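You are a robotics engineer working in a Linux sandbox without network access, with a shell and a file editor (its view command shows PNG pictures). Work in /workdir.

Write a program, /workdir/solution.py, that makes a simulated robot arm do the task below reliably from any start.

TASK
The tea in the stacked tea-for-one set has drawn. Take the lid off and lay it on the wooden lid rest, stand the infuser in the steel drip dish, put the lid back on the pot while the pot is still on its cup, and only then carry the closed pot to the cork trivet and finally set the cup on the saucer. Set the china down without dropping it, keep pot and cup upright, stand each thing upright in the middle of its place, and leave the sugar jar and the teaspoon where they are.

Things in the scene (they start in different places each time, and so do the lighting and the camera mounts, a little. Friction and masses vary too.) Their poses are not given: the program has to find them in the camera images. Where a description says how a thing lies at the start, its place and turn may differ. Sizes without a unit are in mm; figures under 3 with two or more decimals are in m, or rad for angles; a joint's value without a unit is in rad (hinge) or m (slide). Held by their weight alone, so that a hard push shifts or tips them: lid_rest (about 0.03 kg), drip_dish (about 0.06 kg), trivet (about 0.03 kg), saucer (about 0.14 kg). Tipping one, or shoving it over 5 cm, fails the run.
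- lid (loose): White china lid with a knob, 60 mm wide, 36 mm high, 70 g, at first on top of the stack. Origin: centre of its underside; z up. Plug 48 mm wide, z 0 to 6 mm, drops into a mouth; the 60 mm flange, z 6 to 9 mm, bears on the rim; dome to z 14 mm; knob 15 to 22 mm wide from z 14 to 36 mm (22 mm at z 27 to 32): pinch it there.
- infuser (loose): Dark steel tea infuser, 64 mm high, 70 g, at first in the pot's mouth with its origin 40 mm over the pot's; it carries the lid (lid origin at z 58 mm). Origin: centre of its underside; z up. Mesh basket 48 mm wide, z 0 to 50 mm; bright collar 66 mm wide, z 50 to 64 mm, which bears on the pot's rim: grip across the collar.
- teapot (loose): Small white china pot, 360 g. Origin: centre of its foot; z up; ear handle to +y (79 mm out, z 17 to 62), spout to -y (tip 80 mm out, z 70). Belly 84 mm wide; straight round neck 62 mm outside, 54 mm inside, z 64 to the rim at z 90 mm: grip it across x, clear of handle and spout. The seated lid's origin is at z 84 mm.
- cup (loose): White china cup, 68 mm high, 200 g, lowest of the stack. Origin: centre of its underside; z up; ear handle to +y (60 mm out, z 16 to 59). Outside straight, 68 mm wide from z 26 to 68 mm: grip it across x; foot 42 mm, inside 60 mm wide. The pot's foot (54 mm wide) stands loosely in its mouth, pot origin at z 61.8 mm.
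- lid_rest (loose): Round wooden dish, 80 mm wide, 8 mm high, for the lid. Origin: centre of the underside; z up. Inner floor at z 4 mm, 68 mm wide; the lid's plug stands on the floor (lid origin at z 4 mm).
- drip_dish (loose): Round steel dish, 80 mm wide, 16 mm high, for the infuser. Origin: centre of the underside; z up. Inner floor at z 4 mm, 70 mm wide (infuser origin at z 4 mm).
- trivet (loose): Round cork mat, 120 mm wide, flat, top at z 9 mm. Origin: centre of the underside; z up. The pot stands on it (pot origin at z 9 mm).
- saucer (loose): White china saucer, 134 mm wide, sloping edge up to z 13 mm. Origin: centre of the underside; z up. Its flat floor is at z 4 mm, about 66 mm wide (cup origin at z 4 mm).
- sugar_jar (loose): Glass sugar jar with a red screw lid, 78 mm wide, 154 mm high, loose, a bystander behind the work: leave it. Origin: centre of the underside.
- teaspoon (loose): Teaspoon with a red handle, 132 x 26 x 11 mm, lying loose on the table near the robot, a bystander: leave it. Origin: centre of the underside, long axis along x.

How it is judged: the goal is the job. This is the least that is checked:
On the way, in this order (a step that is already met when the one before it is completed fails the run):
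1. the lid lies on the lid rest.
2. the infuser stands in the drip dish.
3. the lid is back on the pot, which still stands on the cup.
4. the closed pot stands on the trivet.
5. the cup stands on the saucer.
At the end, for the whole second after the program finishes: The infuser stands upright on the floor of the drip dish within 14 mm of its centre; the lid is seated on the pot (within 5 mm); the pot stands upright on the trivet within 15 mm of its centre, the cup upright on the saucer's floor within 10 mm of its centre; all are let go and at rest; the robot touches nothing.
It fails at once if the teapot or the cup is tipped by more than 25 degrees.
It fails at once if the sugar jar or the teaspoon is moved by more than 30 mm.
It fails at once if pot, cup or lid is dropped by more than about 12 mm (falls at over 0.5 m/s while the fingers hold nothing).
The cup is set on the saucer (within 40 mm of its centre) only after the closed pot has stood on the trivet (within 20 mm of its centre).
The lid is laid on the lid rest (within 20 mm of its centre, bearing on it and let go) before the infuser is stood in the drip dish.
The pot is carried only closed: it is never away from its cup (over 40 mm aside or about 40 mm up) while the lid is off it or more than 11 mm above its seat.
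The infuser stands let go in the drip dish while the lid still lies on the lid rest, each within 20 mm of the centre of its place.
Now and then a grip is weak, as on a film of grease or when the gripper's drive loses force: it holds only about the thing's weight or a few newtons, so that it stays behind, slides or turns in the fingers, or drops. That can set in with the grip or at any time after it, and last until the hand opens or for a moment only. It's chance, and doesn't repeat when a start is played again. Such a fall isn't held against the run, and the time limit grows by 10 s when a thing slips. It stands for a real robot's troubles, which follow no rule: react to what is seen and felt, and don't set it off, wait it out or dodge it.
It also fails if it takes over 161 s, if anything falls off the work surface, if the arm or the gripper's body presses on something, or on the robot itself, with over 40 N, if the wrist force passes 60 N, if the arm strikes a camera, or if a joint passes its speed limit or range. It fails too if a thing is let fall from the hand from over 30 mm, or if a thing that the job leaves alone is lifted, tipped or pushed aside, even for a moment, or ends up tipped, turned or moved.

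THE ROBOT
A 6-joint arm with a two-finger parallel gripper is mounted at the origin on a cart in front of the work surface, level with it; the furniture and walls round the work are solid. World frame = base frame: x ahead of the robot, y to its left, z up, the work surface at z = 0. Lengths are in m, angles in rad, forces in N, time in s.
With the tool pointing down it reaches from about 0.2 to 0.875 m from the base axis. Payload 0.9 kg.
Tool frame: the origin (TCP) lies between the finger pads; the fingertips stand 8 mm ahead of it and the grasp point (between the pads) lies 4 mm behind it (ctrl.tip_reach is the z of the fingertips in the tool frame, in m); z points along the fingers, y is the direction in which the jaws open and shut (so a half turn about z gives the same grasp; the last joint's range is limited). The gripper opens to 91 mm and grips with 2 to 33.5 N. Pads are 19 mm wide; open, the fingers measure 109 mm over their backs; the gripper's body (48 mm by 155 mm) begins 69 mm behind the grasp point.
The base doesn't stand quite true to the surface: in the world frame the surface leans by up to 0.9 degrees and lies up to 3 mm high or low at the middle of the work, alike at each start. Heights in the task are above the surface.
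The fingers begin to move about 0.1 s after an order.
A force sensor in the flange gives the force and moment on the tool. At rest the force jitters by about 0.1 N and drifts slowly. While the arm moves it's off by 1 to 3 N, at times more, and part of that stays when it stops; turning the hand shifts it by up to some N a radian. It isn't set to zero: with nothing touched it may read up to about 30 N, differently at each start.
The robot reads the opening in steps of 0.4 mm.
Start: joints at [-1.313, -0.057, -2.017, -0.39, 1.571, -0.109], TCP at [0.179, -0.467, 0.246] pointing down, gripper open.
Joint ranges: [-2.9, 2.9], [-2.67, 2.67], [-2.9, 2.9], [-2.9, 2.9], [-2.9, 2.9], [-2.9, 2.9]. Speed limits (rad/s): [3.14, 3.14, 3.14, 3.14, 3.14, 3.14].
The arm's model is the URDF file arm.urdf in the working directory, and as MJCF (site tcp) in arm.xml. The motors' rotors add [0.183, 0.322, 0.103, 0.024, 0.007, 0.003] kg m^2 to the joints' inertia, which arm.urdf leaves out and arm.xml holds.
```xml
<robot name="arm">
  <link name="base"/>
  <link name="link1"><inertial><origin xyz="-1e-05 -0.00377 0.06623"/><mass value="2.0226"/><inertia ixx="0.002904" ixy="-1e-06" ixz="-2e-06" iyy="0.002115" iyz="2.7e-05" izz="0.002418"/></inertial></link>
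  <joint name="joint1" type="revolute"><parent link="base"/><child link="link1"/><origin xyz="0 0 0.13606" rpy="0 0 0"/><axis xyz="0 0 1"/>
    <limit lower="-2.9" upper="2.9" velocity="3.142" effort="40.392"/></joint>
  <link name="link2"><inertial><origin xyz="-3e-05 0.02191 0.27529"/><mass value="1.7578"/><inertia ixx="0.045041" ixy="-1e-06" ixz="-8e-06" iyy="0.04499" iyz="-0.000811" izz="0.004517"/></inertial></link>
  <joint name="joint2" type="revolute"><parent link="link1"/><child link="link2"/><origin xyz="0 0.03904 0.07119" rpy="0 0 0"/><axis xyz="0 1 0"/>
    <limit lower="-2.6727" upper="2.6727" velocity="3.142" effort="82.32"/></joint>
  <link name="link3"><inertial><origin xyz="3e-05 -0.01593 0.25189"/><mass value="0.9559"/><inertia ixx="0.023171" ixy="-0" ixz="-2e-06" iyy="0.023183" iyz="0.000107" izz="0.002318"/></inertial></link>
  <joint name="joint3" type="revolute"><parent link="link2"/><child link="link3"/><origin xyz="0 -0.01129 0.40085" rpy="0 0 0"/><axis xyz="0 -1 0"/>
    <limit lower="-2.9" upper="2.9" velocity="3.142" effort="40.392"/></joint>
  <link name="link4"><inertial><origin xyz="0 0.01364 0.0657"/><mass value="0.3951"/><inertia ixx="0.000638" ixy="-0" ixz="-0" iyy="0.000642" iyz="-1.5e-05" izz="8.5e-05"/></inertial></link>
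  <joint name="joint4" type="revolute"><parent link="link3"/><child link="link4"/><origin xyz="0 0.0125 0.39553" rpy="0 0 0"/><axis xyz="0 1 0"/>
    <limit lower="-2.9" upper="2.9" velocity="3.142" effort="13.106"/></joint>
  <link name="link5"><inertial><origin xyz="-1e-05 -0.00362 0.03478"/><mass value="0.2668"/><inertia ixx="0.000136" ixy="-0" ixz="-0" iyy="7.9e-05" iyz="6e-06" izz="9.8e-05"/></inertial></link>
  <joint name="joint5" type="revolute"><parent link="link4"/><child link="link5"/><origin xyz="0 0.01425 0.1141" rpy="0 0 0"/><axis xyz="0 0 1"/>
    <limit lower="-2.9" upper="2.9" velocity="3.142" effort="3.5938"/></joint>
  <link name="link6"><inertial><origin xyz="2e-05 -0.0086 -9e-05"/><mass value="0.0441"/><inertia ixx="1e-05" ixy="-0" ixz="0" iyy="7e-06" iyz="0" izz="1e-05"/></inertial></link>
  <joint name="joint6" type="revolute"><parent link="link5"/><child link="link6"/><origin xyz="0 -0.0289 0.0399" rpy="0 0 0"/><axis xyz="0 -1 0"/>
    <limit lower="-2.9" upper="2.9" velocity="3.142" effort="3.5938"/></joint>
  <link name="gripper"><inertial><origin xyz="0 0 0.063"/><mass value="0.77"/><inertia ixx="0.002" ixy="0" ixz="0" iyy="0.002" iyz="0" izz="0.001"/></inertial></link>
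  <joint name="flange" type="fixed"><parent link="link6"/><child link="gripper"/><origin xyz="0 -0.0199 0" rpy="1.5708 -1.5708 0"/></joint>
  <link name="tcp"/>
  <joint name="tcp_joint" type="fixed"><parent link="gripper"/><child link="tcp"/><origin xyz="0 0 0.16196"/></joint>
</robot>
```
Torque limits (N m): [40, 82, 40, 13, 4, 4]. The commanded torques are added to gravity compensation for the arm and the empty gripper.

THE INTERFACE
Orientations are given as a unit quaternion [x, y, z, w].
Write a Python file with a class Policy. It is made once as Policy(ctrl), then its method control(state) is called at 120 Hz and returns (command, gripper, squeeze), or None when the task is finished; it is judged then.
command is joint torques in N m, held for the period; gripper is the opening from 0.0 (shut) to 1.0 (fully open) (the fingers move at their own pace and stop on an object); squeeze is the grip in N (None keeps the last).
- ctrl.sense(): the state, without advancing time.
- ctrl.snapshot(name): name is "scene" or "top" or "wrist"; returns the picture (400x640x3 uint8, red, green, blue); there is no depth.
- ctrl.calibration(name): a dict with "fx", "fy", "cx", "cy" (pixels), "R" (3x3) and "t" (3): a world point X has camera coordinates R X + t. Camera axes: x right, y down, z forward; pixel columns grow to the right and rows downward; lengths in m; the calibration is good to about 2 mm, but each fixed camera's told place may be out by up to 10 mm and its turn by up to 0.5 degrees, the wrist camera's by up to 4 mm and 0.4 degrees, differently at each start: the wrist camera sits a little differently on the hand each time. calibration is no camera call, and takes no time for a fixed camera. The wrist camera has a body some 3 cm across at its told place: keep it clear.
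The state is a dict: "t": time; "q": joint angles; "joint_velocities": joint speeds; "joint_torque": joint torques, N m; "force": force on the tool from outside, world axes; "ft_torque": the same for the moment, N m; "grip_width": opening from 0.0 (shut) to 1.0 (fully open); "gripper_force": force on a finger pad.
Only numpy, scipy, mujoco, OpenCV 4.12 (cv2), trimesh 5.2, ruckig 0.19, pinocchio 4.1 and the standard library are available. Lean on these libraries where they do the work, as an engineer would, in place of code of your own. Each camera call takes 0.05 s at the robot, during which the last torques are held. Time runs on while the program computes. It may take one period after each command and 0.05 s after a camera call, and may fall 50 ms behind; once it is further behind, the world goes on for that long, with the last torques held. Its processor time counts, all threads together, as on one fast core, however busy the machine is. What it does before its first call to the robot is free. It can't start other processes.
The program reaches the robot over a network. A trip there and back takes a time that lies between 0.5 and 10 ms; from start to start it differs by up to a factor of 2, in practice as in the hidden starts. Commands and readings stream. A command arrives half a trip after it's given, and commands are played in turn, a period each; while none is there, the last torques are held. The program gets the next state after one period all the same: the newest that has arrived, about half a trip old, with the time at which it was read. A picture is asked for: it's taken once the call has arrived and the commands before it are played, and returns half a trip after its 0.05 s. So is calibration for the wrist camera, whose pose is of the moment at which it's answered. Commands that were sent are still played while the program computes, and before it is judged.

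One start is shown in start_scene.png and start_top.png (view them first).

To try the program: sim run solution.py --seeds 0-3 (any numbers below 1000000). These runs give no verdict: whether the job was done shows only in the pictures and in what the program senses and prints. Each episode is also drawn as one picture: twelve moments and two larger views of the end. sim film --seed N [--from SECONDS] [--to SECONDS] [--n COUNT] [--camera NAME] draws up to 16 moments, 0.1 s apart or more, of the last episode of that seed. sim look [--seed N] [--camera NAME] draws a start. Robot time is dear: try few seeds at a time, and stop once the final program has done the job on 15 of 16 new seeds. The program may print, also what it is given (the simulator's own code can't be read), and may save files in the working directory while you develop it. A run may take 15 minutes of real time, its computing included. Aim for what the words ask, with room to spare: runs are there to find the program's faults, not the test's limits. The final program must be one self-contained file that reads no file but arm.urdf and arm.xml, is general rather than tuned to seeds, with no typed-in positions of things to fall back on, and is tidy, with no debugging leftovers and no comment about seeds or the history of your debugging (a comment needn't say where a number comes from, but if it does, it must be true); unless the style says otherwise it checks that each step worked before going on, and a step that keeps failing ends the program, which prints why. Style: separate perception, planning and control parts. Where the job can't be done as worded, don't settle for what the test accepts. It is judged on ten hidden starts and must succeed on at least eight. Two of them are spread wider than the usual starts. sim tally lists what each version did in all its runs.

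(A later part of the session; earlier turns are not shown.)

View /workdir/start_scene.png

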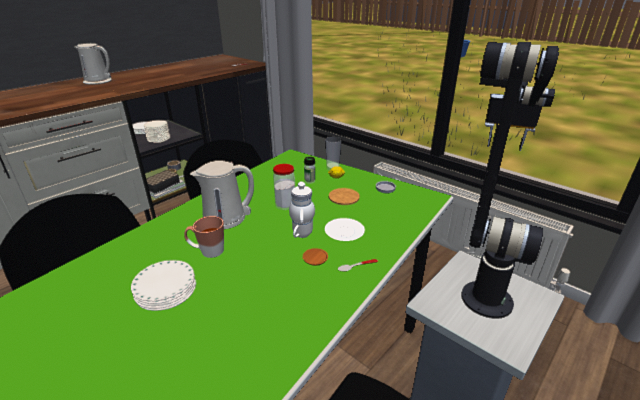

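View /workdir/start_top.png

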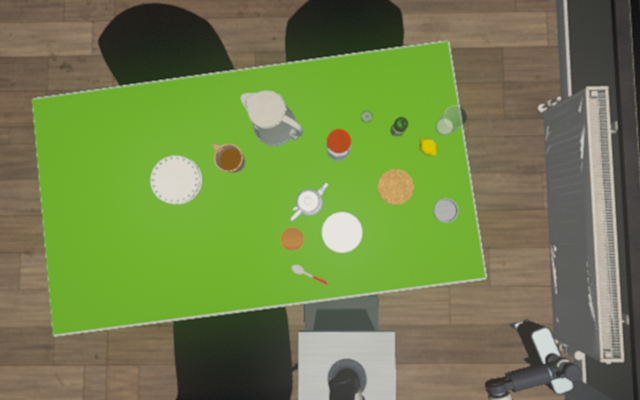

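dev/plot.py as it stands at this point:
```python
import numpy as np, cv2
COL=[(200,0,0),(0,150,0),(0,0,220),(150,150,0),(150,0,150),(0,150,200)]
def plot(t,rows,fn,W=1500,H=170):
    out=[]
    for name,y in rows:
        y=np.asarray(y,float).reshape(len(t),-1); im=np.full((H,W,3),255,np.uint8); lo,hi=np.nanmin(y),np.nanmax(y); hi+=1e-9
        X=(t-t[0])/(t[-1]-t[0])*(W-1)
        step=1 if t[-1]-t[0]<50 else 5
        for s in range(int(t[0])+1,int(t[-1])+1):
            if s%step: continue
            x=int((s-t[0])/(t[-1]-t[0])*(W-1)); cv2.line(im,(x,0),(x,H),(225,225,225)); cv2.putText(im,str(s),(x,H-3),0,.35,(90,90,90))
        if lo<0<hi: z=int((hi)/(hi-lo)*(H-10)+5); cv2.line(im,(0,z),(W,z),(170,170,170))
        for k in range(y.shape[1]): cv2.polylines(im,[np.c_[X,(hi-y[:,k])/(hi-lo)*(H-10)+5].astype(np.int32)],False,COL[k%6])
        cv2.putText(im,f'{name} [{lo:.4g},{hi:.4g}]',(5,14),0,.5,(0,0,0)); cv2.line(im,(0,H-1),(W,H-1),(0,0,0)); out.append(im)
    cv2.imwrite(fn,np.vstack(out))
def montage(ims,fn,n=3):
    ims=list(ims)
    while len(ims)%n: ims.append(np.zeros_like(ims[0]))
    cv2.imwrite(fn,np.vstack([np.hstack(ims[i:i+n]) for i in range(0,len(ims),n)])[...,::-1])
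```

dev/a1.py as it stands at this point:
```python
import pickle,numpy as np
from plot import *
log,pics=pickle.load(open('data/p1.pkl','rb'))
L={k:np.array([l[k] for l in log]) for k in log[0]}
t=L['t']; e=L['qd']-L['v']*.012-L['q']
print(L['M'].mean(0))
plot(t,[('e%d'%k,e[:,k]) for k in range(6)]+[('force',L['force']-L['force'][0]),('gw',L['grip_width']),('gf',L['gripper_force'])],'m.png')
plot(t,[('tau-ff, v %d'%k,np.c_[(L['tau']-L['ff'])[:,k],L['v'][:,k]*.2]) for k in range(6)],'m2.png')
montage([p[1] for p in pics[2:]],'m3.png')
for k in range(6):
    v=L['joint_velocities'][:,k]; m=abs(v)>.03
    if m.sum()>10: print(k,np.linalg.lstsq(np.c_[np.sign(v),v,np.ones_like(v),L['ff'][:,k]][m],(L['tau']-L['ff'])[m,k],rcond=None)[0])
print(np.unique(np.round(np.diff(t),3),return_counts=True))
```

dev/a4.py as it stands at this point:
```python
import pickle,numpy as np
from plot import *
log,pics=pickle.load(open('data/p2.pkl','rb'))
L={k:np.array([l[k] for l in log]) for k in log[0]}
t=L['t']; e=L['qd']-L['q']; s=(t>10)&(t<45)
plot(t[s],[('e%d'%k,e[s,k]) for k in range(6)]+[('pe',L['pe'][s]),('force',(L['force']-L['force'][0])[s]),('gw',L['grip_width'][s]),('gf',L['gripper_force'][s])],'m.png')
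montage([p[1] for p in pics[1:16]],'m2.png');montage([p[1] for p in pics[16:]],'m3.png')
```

```bash
cd /workdir; mkdir -p data/top; for s in $(seq 10 49); do f=$(sim look --seed $s --camera top | awk '{print $2}'); cp $f data/top/$s.png; done; ls data/top | wc -l
cat > dev/part_head.py <<'E'
"""Unstack a tea-for-one set: lid, infuser, lid again, pot and cup, each to its place.

Perception  finds things roughly with the top camera, then exactly with the wrist camera,
            whose mounting it calibrates on the things themselves.
Planning    chooses how the hand is turned and which way it travels.
Control     turns poses into joint torques and offers guarded motions.
Task        runs the steps, checks each one, and repeats it if a thing slipped or stands badly.

Units are m, rad, N and s. Whatever takes robot time is a generator that yields once a period.
"""
from collections import deque
from dataclasses import dataclass, field

import cv2
import mujoco
import numpy as np
from scipy.ndimage import gaussian_filter1d, maximum_filter, maximum_filter1d, uniform_filter1d
from scipy.optimize import least_squares

cv2.setNumThreads(1)

DT = 1 / 120
GRAVITY = 9.81
MAX_OPENING = 0.091
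UP = np.array([0.0, 0.0, 1.0])


class TaskFailure(Exception):
    """The job cannot go on."""


class GripFailure(Exception):
    """The thing is not, or no longer, held as it should be."""


@dataclass(frozen=True)
class Place:
    """A round dish or mat."""
    name: str
    radius: float
    edge: tuple         # lowest and highest z of its widest part
    floor: float        # z at which a thing stands on it
    brown: bool         # wood or cork, as against china or steel


@dataclass(frozen=True)
class Thing:
    """A part of the tea set. Heights are above its origin."""
    name: str
    mass: float
    rims: tuple         # circles seen from above: (radius, z, 1 if brighter inside, else -1)
    radius: float
    height: float
    grip_z: float       # where the TCP goes
    grip_width: float
    squeeze: float
    lift: float         # straight lift that frees it from its seat
    ears: tuple = ()    # upper lines of handle and spout: (y, z) of both ends


LID_REST = Place("lid rest", 0.040, (0.0, 0.008), 0.004, True)
DRIP_DISH = Place("drip dish", 0.040, (0.0, 0.016), 0.004, False)
TRIVET = Place("trivet", 0.060, (0.0, 0.009), 0.009, True)
SAUCER = Place("saucer", 0.067, (0.011, 0.013), 0.004, False)
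PLACES = (LID_REST, DRIP_DISH, TRIVET, SAUCER)

LID = Thing("lid", 0.07, ((0.030, 0.009, 1), (0.011, 0.032, -1)), 0.030, 0.036,
            grip_z=0.027, grip_width=0.021, squeeze=20.0, lift=0.018)
INFUSER = Thing("infuser", 0.07, ((0.033, 0.064, 1), (0.027, 0.064, -1)), 0.033, 0.064,
                grip_z=0.058, grip_width=0.066, squeeze=20.0, lift=0.062)
POT = Thing("pot", 0.36, ((0.031, 0.090, 1), (0.027, 0.090, -1)), 0.042, 0.090,
            grip_z=0.077, grip_width=0.062, squeeze=30.0, lift=0.018,
            ears=(((0.050, 0.061), (0.072, 0.052)), ((-0.056, 0.052), (-0.076, 0.070))))
CUP = Thing("cup", 0.20, ((0.034, 0.068, 1), (0.030, 0.068, -1)), 0.034, 0.068,
            grip_z=0.052, grip_width=0.067, squeeze=25.0, lift=0.018,
            ears=(((0.040, 0.058), (0.055, 0.050)),))

POT_ON_CUP = 0.0618
INFUSER_IN_POT = 0.040
LID_ON_INFUSER = 0.058
LID_ON_POT = 0.084


@dataclass
class Pose:
    """Where a thing is: its origin, its z axis and the heading of its handle."""
    pos: np.ndarray
    axis: np.ndarray = field(default_factory=UP.copy)
    handle: float = 0.0

    @property
    def tilt(self):
        return np.arccos(np.clip(self.axis[2], -1, 1))


def heading(angle):
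    """Level unit vector(s) for the angle(s) about z."""
    return np.stack([np.cos(angle), np.sin(angle), np.zeros_like(angle)], -1)


def azimuth(point):
    return np.arctan2(point[1], point[0])


def aside(a, b):
    """Distance between two points as seen from above."""
    return np.hypot(a[0] - b[0], a[1] - b[1])


def tool_rotation(yaw, pitch=0.0):
    """The tool pointing down, its x axis (camera side) along yaw, then pitched about the jaw axis."""
    c, s, cp, sp = np.cos(yaw), np.sin(yaw), np.cos(pitch), np.sin(pitch)
    return np.array([[c, s, 0], [s, -c, 0], [0, 0, -1]]) @ np.array([[cp, 0, sp], [0, 1, 0], [-sp, 0, cp]])


E
cat > dev/part_perc.py <<'E'
# ============================================================================
# Perception
# ============================================================================

class View:
    """A picture with the pose of the camera that took it."""

    def __init__(self, image, calibration, mount_error=np.zeros(6)):
        self.rgb = np.asarray(image, np.float32)
        red, green, blue = cv2.split(self.rgb)
        self.white = blue   # china and steel are bright in blue; cloth, wood and fingers are dark
        self.green = green - np.maximum(red, blue)
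        self.focal = np.array([calibration["fx"], calibration["fy"]])
        self.middle = np.array([calibration["cx"], calibration["cy"]])
        self.told_rot = np.array(calibration["R"])
        self.told_eye = -self.told_rot.T @ calibration["t"]
        self.correct(mount_error)

    def correct(self, mount_error):
        """Apply a shift and a turn, both in camera axes, to the told pose."""
        self.eye = self.told_eye + mount_error[:3] @ self.told_rot
        self.rot = cv2.Rodrigues(-mount_error[3:])[0] @ self.told_rot

    def project(self, points):
        local = (points - self.eye) @ self.rot.T
        return local[..., :2] / np.maximum(local[..., 2:], 1e-3) * self.focal + self.middle

    def on_plane(self, pixels, point, normal=UP):
        """Where the pixels' rays meet a plane, and the size of a pixel there."""
        rays = (pixels - self.middle) / self.focal @ self.rot[:2] + self.rot[2]
        depth = (point - self.eye) @ normal / (rays @ normal)
        return self.eye + rays * depth[..., None], depth / self.focal[0]

    def sample(self, channel, points):
        """A channel's values at a 2-D array of world points; NaN outside the picture."""
        pixels = self.project(points).astype(np.float32)
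        return cv2.remap(channel, pixels, None, cv2.INTER_LINEAR, borderValue=(np.nan,) * 4)


def level_grid(centre, reach, step):
    """A square of world points round the centre, indexed [x, y]."""
    count = int(round(reach / step))
    offsets = np.arange(-count, count + 1) * step
    x, y = np.meshgrid(offsets, offsets, indexing="ij")
    return np.stack([x, y, np.zeros_like(x)], -1) + centre


CLOTH_GREEN = 25    # the tablecloth's green exceeds its red and blue by more than this


class Overview:
    """What the top camera shows: the table's outline and the blobs that stand on it."""

    def __init__(self, view):
        self.view = view
        _, labels, stats, _ = cv2.connectedComponentsWithStats((view.green > CLOTH_GREEN).astype(np.uint8))
        cloth = labels == 1 + np.argmax(stats[1:, cv2.CC_STAT_AREA])
        hull = cv2.convexHull(cv2.findNonZero(cloth.astype(np.uint8)))
        table = cv2.erode(cv2.fillConvexPoly(np.zeros(cloth.shape, np.uint8), hull, 1), np.ones((3, 3)))
        self.outline = self.locate(hull[:, 0], 0.0)[:, :2].astype(np.float32)
        self.occupied = table * (view.green < 0.45 * np.median(view.green[cloth]))

    def locate(self, pixels, z):
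        return self.view.on_plane(np.asarray(pixels, float), z * UP)[0]

    def discs(self):
        """The largest circles that fit into the blobs, and what they look like."""
        room = cv2.distanceTransform(self.occupied, cv2.DIST_L2, cv2.DIST_MASK_PRECISE)
        smooth = cv2.GaussianBlur(room, (0, 0), 1.0)
        occupied = self.occupied.astype(np.float32)
        spokes = heading(np.linspace(0, 2 * np.pi, 72, endpoint=False))
        found = []
        for row, col in np.argwhere((smooth == maximum_filter(smooth, 11)) & (room > 6)):
            pixel = np.array([col, row], float)
            centre, scale = self.view.on_plane(pixel, 0.01 * UP)
            radius = room[row, col] * scale
            inner = self.view.sample(self.view.rgb, centre + radius * np.linspace(0.1, 0.8, 6)[:, None, None] * spokes)
            around = self.view.sample(occupied, centre + (radius + np.array([0.008, 0.022]))[:, None, None] * spokes)
            red, _, blue = inner.reshape(-1, 3).T
            ears = maximum_filter1d(np.nan_to_num(around[1]), 7, mode="wrap")
            found.append(dict(pixel=pixel, radius=radius, reach=np.hypot(*centre[:2]),
                              brown=np.mean(red - blue > 0.22 * red), colour=np.nanmedian(inner, (0, 1)),
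                              crowded=np.nanmean(around[0]), ears=np.minimum(ears, np.roll(ears, 36)).max(),
                              sprawl=np.nanmean(around[1])))
        return found

    def candidates(self):
        """Rough positions, likeliest first, of each place and of the lid that tops the stack."""
        def place_misfit(disc, place):
            red, green, _ = disc["colour"]
            return (abs(disc["radius"] - place.radius) / 0.004 + 8 * abs(disc["brown"] - place.brown)
                    + 10 * disc["crowded"] + 20 * max(0.0, 0.55 - green / red) + disc["ears"])

        def stack_misfit(disc):
            return (abs(disc["radius"] - 1.04 * POT.radius) / 0.005 + 8 * disc["brown"]
                    + 3 * (1 - disc["ears"]) + 6 * max(0.0, disc["sprawl"] - 0.25))

        def ranked(misfits, z):
            costs = [misfit + max(0.0, disc["reach"] - 0.78) / 0.02 for misfit, disc in zip(misfits, discs)]
            return [self.locate(discs[i]["pixel"], z) * [1, 1, 0] for i in np.argsort(costs)[:3] if costs[i] < 8]

        discs = self.discs()
        found = {place: ranked([place_misfit(d, place) for d in discs], place.edge[1]) for place in PLACES}
        lid_z = POT_ON_CUP + INFUSER_IN_POT + LID_ON_INFUSER
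        found[LID] = [p + lid_z * UP for p in ranked([stack_misfit(d) for d in discs], POT_ON_CUP + 0.04)]
        return found

    def blob_points(self, z, stride=4):
        """Points that cover all blobs, taking them to be at height z."""
        coarse = cv2.dilate(self.occupied, np.ones((2, 2)))[::stride, ::stride]
        return self.locate(np.argwhere(coarse)[:, ::-1] * stride, z)


SPOKES = heading(np.linspace(0, 2 * np.pi, 60, endpoint=False))


def tilted_axis(slope):
    axis = np.array([slope[0], slope[1], 1.0])
    return axis / np.sqrt(axis @ axis)


def find_edges(view, channel, centre, axis, radius, sign, window):
    """Pixels near a circle, one a spoke at most, where sign * channel falls most steeply outward."""
    spokes = SPOKES - np.outer(SPOKES @ axis, axis)
    spokes /= np.linalg.norm(spokes, axis=1, keepdims=True)
    step = np.linalg.norm(centre - view.eye) / view.focal[0] / 4
    offsets = np.arange(-window, window, step)
    points = centre + spokes[:, None] * (radius + offsets)[None, :, None]
    fall = np.nan_to_num(-sign * 4 * gaussian_filter1d(view.sample(channel, points), 2.0, axis=1, order=1))
    best = np.argmax(fall * np.exp(-0.7 * (offsets / window) ** 2), axis=1)
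    rows = np.flatnonzero(fall[np.arange(len(best)), best] > 4.0)
    return view.project(points[rows, best[rows]])


def circle_misfit(view, pixels, centre, axis, radius):
    """How many pixels outside a circle each edge pixel lies."""
    points, scale = view.on_plane(pixels, centre, axis)
    return (np.linalg.norm(points - centre, axis=1) - radius) / scale


def place_edges(view, place, pos, window):
    return find_edges(view, view.green, pos + place.edge[1] * UP, UP, place.radius, -1, window)


def place_misfit(view, place, pixels, pos, growth=0.0):
    return np.min([circle_misfit(view, pixels, pos + z * UP, UP, place.radius + growth) for z in place.edge], 0)


def rim_edges(view, thing, pose, window):
    return [find_edges(view, view.white, pose.pos + z * pose.axis, pose.axis, radius, sign, window)
            for radius, z, sign in thing.rims]


def rim_misfit(view, thing, edges, pos, axis):
    return np.concatenate([circle_misfit(view, pixels, pos + z * axis, axis, radius)
                           for pixels, (radius, z, _) in zip(edges, thing.rims)])


def robust_fit(misfit, start, scale):
    return least_squares(misfit, start, x_scale=scale, loss="cauchy", max_nfev=12, ftol=1e-3, xtol=1e-5).x


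def fit_place(view, place, guess):
    """The position of a place near the guess, at the guess's height; None if it isn't there."""
    pos = guess.copy()
    for window in (0.028, 0.008, 0.004):
        pixels = place_edges(view, place, pos, window)
        if len(pixels) < 20:
            return None
        *pos[:2], growth = robust_fit(
            lambda x: place_misfit(view, place, pixels, np.r_[x[:2], pos[2]], x[2]) * 0.004 / window,
            np.r_[pos[:2], 0.0], 0.001)
    support = np.sum(np.abs(place_misfit(view, place, pixels, pos, growth)) < 1.2)
    return pos if support >= 0.45 * len(SPOKES) and abs(growth) < 0.004 else None


def spot_rims(view, thing, guess, reach, count=1):
    """Likeliest positions of an upright thing within reach of the guess, by matching its rims."""
    step = 0.001 if reach < 0.06 else 0.002
    reach = round(reach / step) * step
    score = 0.0
    for radius, z, sign in thing.rims:
        size = round(radius / step + 3) * step
        flat = view.sample(view.white, level_grid(guess + z * UP, reach + size, step))
        slope = np.nan_to_num(np.stack(np.gradient(flat), -1))
        slope /= np.linalg.norm(slope, axis=-1, keepdims=True) + 10
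        offset = level_grid(np.zeros(3), size, step)[..., :2]
        distance = np.linalg.norm(offset, axis=-1, keepdims=True) + 1e-9
        template = -sign * offset / distance * np.exp(-0.5 * ((distance - radius) / step) ** 2)
        score = score + cv2.matchTemplate(slope, template.astype(np.float32), cv2.TM_CCORR)
    peaks = np.argwhere(score == maximum_filter(score, 9))
    peaks = peaks[np.argsort(-score[tuple(peaks.T)])[:count]]
    return [guess + np.r_[peak * step - reach, 0.0] for peak in peaks]


def fit_rims(view, thing, guess, height_doubt=0.004, tilt_doubt=0.04):
    """Fit a thing's rims, starting from a close guess. Returns the pose and the share of rim seen."""
    slope = guess.axis[:2] / guess.axis[2]
    prior, doubt = np.r_[guess.pos[2], slope], np.array([height_doubt, tilt_doubt, tilt_doubt])
    x, pose = np.r_[guess.pos, slope], guess
    for window in (0.0035, 0.002, 0.0015):
        edges = rim_edges(view, thing, pose, window)
        x = robust_fit(lambda x: np.r_[rim_misfit(view, thing, edges, x[:3], tilted_axis(x[3:])),
                                       np.tile((x[2:] - prior) / doubt / 2, 4)], x, [0.001] * 3 + [0.03] * 2)
        pose = Pose(x[:3], tilted_axis(x[3:]), guess.handle)
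    shares = [np.sum(np.abs(circle_misfit(view, pixels, pose.pos + z * pose.axis, pose.axis, radius)) < 1.3)
              for pixels, (radius, z, _) in zip(edges, thing.rims)]
    return pose, np.array(shares) / len(SPOKES)


def find_handle(views, thing, pos):
    """Heading of the handle: where handle and spout show as bright ridges."""
    angles = np.linspace(0, 2 * np.pi, 120, endpoint=False)
    across = np.linspace(-0.012, 0.012, 25)
    line = np.concatenate([np.linspace(*ends, 6) for ends in thing.ears])
    middle = pos + heading(angles)[:, None] * line[:, :1] + UP * line[:, 1:]
    points = middle[:, :, None] + heading(angles + np.pi / 2)[:, None, None] * across[:, None]
    score = 0.0
    for view in views:
        cuts = view.sample(view.white, points.reshape(-1, len(across), 3))
        ridge = cuts[:, 10:15].mean(1) - np.maximum(cuts[:, :10].min(1), cuts[:, 15:].min(1))
        score = score + np.clip(np.nan_to_num(ridge), 0, 80).reshape(len(angles), -1).mean(1)
    return angles[np.argmax(gaussian_filter1d(score, 1.5, mode="wrap"))]


def calibrate(views, lid_views, places, lid):
    """Bundle adjustment of the wrist camera's mount, the surface, the places and the stack's lid.

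    Returns the mount error, the surface z = [1, x, y] @ plane, the places' positions and the lid's pose.
    """
    lid_z = POT_ON_CUP + INFUSER_IN_POT + LID_ON_INFUSER
    outlines = []
    for view in views:
        for index, (place, pos) in enumerate(places.items()):
            pixels = place_edges(view, place, pos, 0.009)
            if len(pixels) > 0.6 * len(SPOKES):
                outlines.append((view, place, pixels, index))
    rims = [(view, rim_edges(view, LID, pose, 0.0015)) for view, pose in lid_views]

    def unpack(x):
        spots = x[11:].reshape(-1, 2)
        plane = np.array([x[6] - 0.5 * x[7], x[7], x[8]])
        spots = np.c_[spots, plane[0] + spots @ plane[1:]]
        return x[:6], plane, spots[:-1], Pose(spots[-1] + lid_z * UP, tilted_axis(x[9:11]))

    def misfit(x):
        mount, _, spots, top = unpack(x)
        for view in views:
            view.correct(mount)
        return np.concatenate(
            [0.5 * (m - np.median(m)) for m in (place_misfit(v, p, px, spots[i]) for v, p, px, i in outlines)]
            + [rim_misfit(view, LID, edges, top.pos, top.axis) for view, edges in rims]
            + [np.tile(x[:11] / doubt / 2, 16)])

    doubt = np.array([0.003] * 3 + [0.005] * 3 + [0.002, 0.01, 0.01, 0.02, 0.02])
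    start = np.concatenate([np.zeros(11)] + [pos[:2] for pos in places.values()] + [lid.pos[:2]])
    mount, plane, spots, top = unpack(robust_fit(misfit, start, np.r_[doubt, [0.003] * (len(start) - 11)]))
    for view in views:
        view.correct(mount)
    return mount, plane, dict(zip(places, spots)), top


E
cat > dev/t1.py <<'E'
import pickle,time,glob
exec(open('dev/part_head.py').read()+open('dev/part_perc.py').read()+open('dev/part_control.py').read())
from plot import *
np.set_printoptions(precision=2,suppress=True,linewidth=200)
_,p1=pickle.load(open('data/p1.pkl','rb')); _,p2=pickle.load(open('data/p2.pkl','rb'))
out=[]
for f in sorted(glob.glob('data/top/*.png')):
    im=cv2.imread(f)[...,::-1].copy(); t=time.time(); v=View(im,p1[0][2]); o=Overview(v); c=o.candidates()
    for k,l in c.items():
        for j,p in enumerate(l):
            u=v.project(p).astype(int); cv2.putText(im,(k.name[:6] if k!=LID else 'STACK') if j==0 else k.name[0]+str(j),(u[0]-15,u[1]+12*j),0,.4,(0,0,255) if j==0 else (255,0,0),1)
    out.append(im[70:330,130:510])
print(time.time()-t); montage(out,'m.png',5)
o=Overview(View(*p1[0][1:3])); c=o.candidates()
pv=[View(*p1[i][1:3]) for i in (7,9,13,11)]
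places={p:fit_place(v,p,c[p][0]) for p,v in zip(PLACES,pv)}; print([x*1000 for x in places.values()])
for sel in [(1,3,4),(2,3,5),(1,5),(3,4),(2,3,6),(1,2,3,4,5,6)]:
    lv=[]
    for i in sel:
        v=View(*p2[i][1:3]); t=time.time(); g=spot_rims(v,LID,c[LID][0],.03)[0]; t1=time.time(); p,s=fit_rims(v,LID,Pose(g)); lv.append((v,p))
    t=time.time(); mount,plane,pl,top=calibrate(pv+[v for v,_ in lv],lv,places,lv[0][1]); print(sel,round(time.time()-t,2),mount*1000,plane*1000,top.pos*1000,top.axis,[x*1000 for x in pl.values()])
K=Kinematics(); S=top.pos*[1,1,0]+[0,0,.002]
G={'lid':(LID,S+.1598*UP,pl[LID_REST]+.004*UP),'inf':(INFUSER,S+.1018*UP,pl[DRIP_DISH]+.004*UP),'lid2':(LID,pl[LID_REST]+.004*UP,S+.1458*UP),'pot':(LID,S+.1458*UP,pl[TRIVET]+.093*UP),'cup':(CUP,S,pl[SAUCER]+.004*UP),'open':(POT,S+.0618*UP,0)}
for tag,im,cal,st in p2[6:-2]:
    a,b=tag.split(); th,A,B=G[a]; v=View(im,cal,mount); tp,R,_=K.forward(st['q'])
    hand=b in('gripped','lifted','over')
    g=tp-(th.grip_z if a!='pot' else -.006)*UP if hand else B if b=='placed' else A
    t=time.time(); p,s=fit_rims(v,th,Pose(spot_rims(v,th,g,.02)[0]))
    print(tag.ljust(14),((p.pos-tp)@R if hand else p.pos)*1000,np.degrees(p.axis[:2]),s,round(time.time()-t,3), find_handle([v],CUP if a=='cup' else POT,p.pos-(a=='pot')*.084*UP) if a in('pot','cup','open') else '')
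E
python dev/t1.py
```

View /workdir/m.png

```text
40
0.03616690635681152
[array([ 549.79, -272.8 ,    0.  ]), array([658.4 , -48.04,   0.  ]), array([391.21, 208.06,   0.  ]), array([548.27, 180.85,   0.  ])]
(1, 3, 4) 0.42 [ 2.35 -0.47  2.69  5.89  1.6   1.47] [-7.98 14.29 -1.96] [509.51 -49.28 159.19] [ 0.02 -0.03  1.  ] [array([ 550.09, -277.06,    0.42]), array([660.84, -50.79,   1.56]), array([394.42, 205.83,  -2.75]), array([551.4 , 178.8 ,  -0.46])]
(2, 3, 5) 0.36 [ 1.99 -0.36  2.66  5.81  2.72  1.82] [-7.25 13.14 -3.24] [510.21 -49.02 159.41] [-0.   -0.04  1.  ] [array([ 549.56, -277.12,    0.87]), array([660.7 , -50.88,   1.6 ]), array([394.03, 205.73,  -2.74]), array([551.26, 178.59,  -0.59])]
(1, 5) 0.28 [2.12 0.11 1.55 6.11 2.57 1.66] [-6.56 14.43 -4.48] [509.26 -49.23 160.81] [ 0.03 -0.03  1.  ] [array([ 550.04, -276.92,    2.62]), array([660.58, -50.98,   3.2 ]), array([394.21, 205.55,  -1.79]), array([551.18, 178.63,   0.59])]
(3, 4) 0.31 [ 1.92 -0.24  1.85  5.46  2.65  1.07] [-7.66 15.51 -1.34] [510.29 -49.45 160.12] [-0.01 -0.04  1.  ] [array([ 550.07, -276.87,    1.25]), array([660.7 , -50.84,   2.66]), array([394.23, 205.86,  -1.82]), array([551.34, 178.71,   0.65])]
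(2, 3, 6) 0.27 [ 2.55 -0.59  3.    4.87  1.83  2.16] [-7.15 13.34 -3.49] [509.8  -49.12 159.63] [ 0.03 -0.04  1.  ] [array([ 549.38, -277.08,    1.15]), array([660.62, -51.03,   1.84]), array([394.03, 205.42,  -2.61]), array([551.15, 178.29,  -0.42])]
(1, 2, 3, 4, 5, 6) 0.47 [ 2.26 -0.27  2.82  6.92  1.91  1.73] [-7.74 12.89 -2.01] [509.43 -49.11 158.72] [ 0.03 -0.03  1.  ] [array([ 549.81, -277.45,   -0.1 ]), array([660.87, -50.88,   0.88]), array([394.37, 205.81,  -3.07]), array([551.47, 178.87,  -0.99])]
lid hover      [513.67 -49.94 169.39] [1.16 0.36] [0.97 0.97] 0.031 
lid gripped    [ 3.18 -0.43 24.52] [ 1.05 -0.25] [0.8  0.42] 0.026 
lid lifted     [10.81  0.7  23.02] [-4.71 -1.74] [0.25 0.3 ] 0.028 
lid over       [-1.21  0.13 33.66] [-0.44  1.03] [0.82 0.35] 0.03 
lid placed     [ 550.65 -275.91   -0.39] [-0.34 -0.48] [1.   0.75] 0.026 
inf hover      [508.84 -50.53  96.51] [-0.64  0.05] [0.97 0.78] 0.029 
inf gripped    [-1.62 -0.28 65.42] [-0.91 -0.53] [0.97 0.18] 0.03 
inf lifted     [-1.72  0.02 65.48] [-0.83 -0.2 ] [1.   0.17] 0.033 
inf over       [-1.72 -0.15 65.54] [-0.85 -0.37] [0.98 0.17] 0.03 
inf placed     [659.84 -51.13   0.27] [-0.77 -0.3 ] [0.98 0.73] 0.028 
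open pot       [509.73 -47.87  57.82] [-0.02 -0.44] [1.   0.82] 0.026 0.7853981633974483
lid2 hover     [ 550.63 -276.     -0.36] [-0.4  -0.58] [1.   0.78] 0.024 
lid2 gripped   [-1.26 -0.1  34.01] [-0.87  0.38] [0.82 0.33] 0.026 
lid2 lifted    [-1.29 -0.09 34.11] [-0.74  0.33] [0.82 0.33] 0.033 
lid2 over      [ 5.57 -2.55 21.84] [-3.08 -1.16] [0.33 0.37] 0.033 
lid2 placed    [510.39 -50.89 146.05] [ 1.26 -0.02] [0.98 0.85] 0.027 
pot hover      [510.93 -49.03 145.64] [ 0.58 -0.67] [0.85 0.78] 0.026 0.8377580409572781
pot gripped    [ 1.29  0.35 -3.17] [-0.27 -0.81] [0.82 0.67] 0.026 0.8377580409572781
pot lifted     [ 1.33  0.33 -3.16] [-0.27 -0.98] [0.8  0.67] 0.026 0.8377580409572781
pot over       [ 1.39  0.34 -3.36] [-0.3  -1.01] [0.78 0.68] 0.028 0.8377580409572781
pot placed     [395.27 207.82  92.36] [ 0.61 -0.7 ] [0.93 0.78] 0.025 3.979350694547071
cup hover      [509.37 -49.44  -3.92] [-0.46 -0.14] [1.   0.95] 0.029 6.126105674500097
cup gripped    [-0.82  0.04 55.16] [-1.03 -0.02] [0.7  0.63] 0.033 6.126105674500097
cup lifted     [-0.94  0.01 55.23] [-0.91 -0.07] [0.72 0.67] 0.034 6.126105674500097
cup over       [-0.85  0.35 55.57] [-1.65  0.28] [0.72 0.6 ] 0.035 2.251474735072685
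cup placed     [548.59 178.44   1.15] [ 0.26 -0.  ] [0.63 0.93] 0.029 6.178465552059926
```

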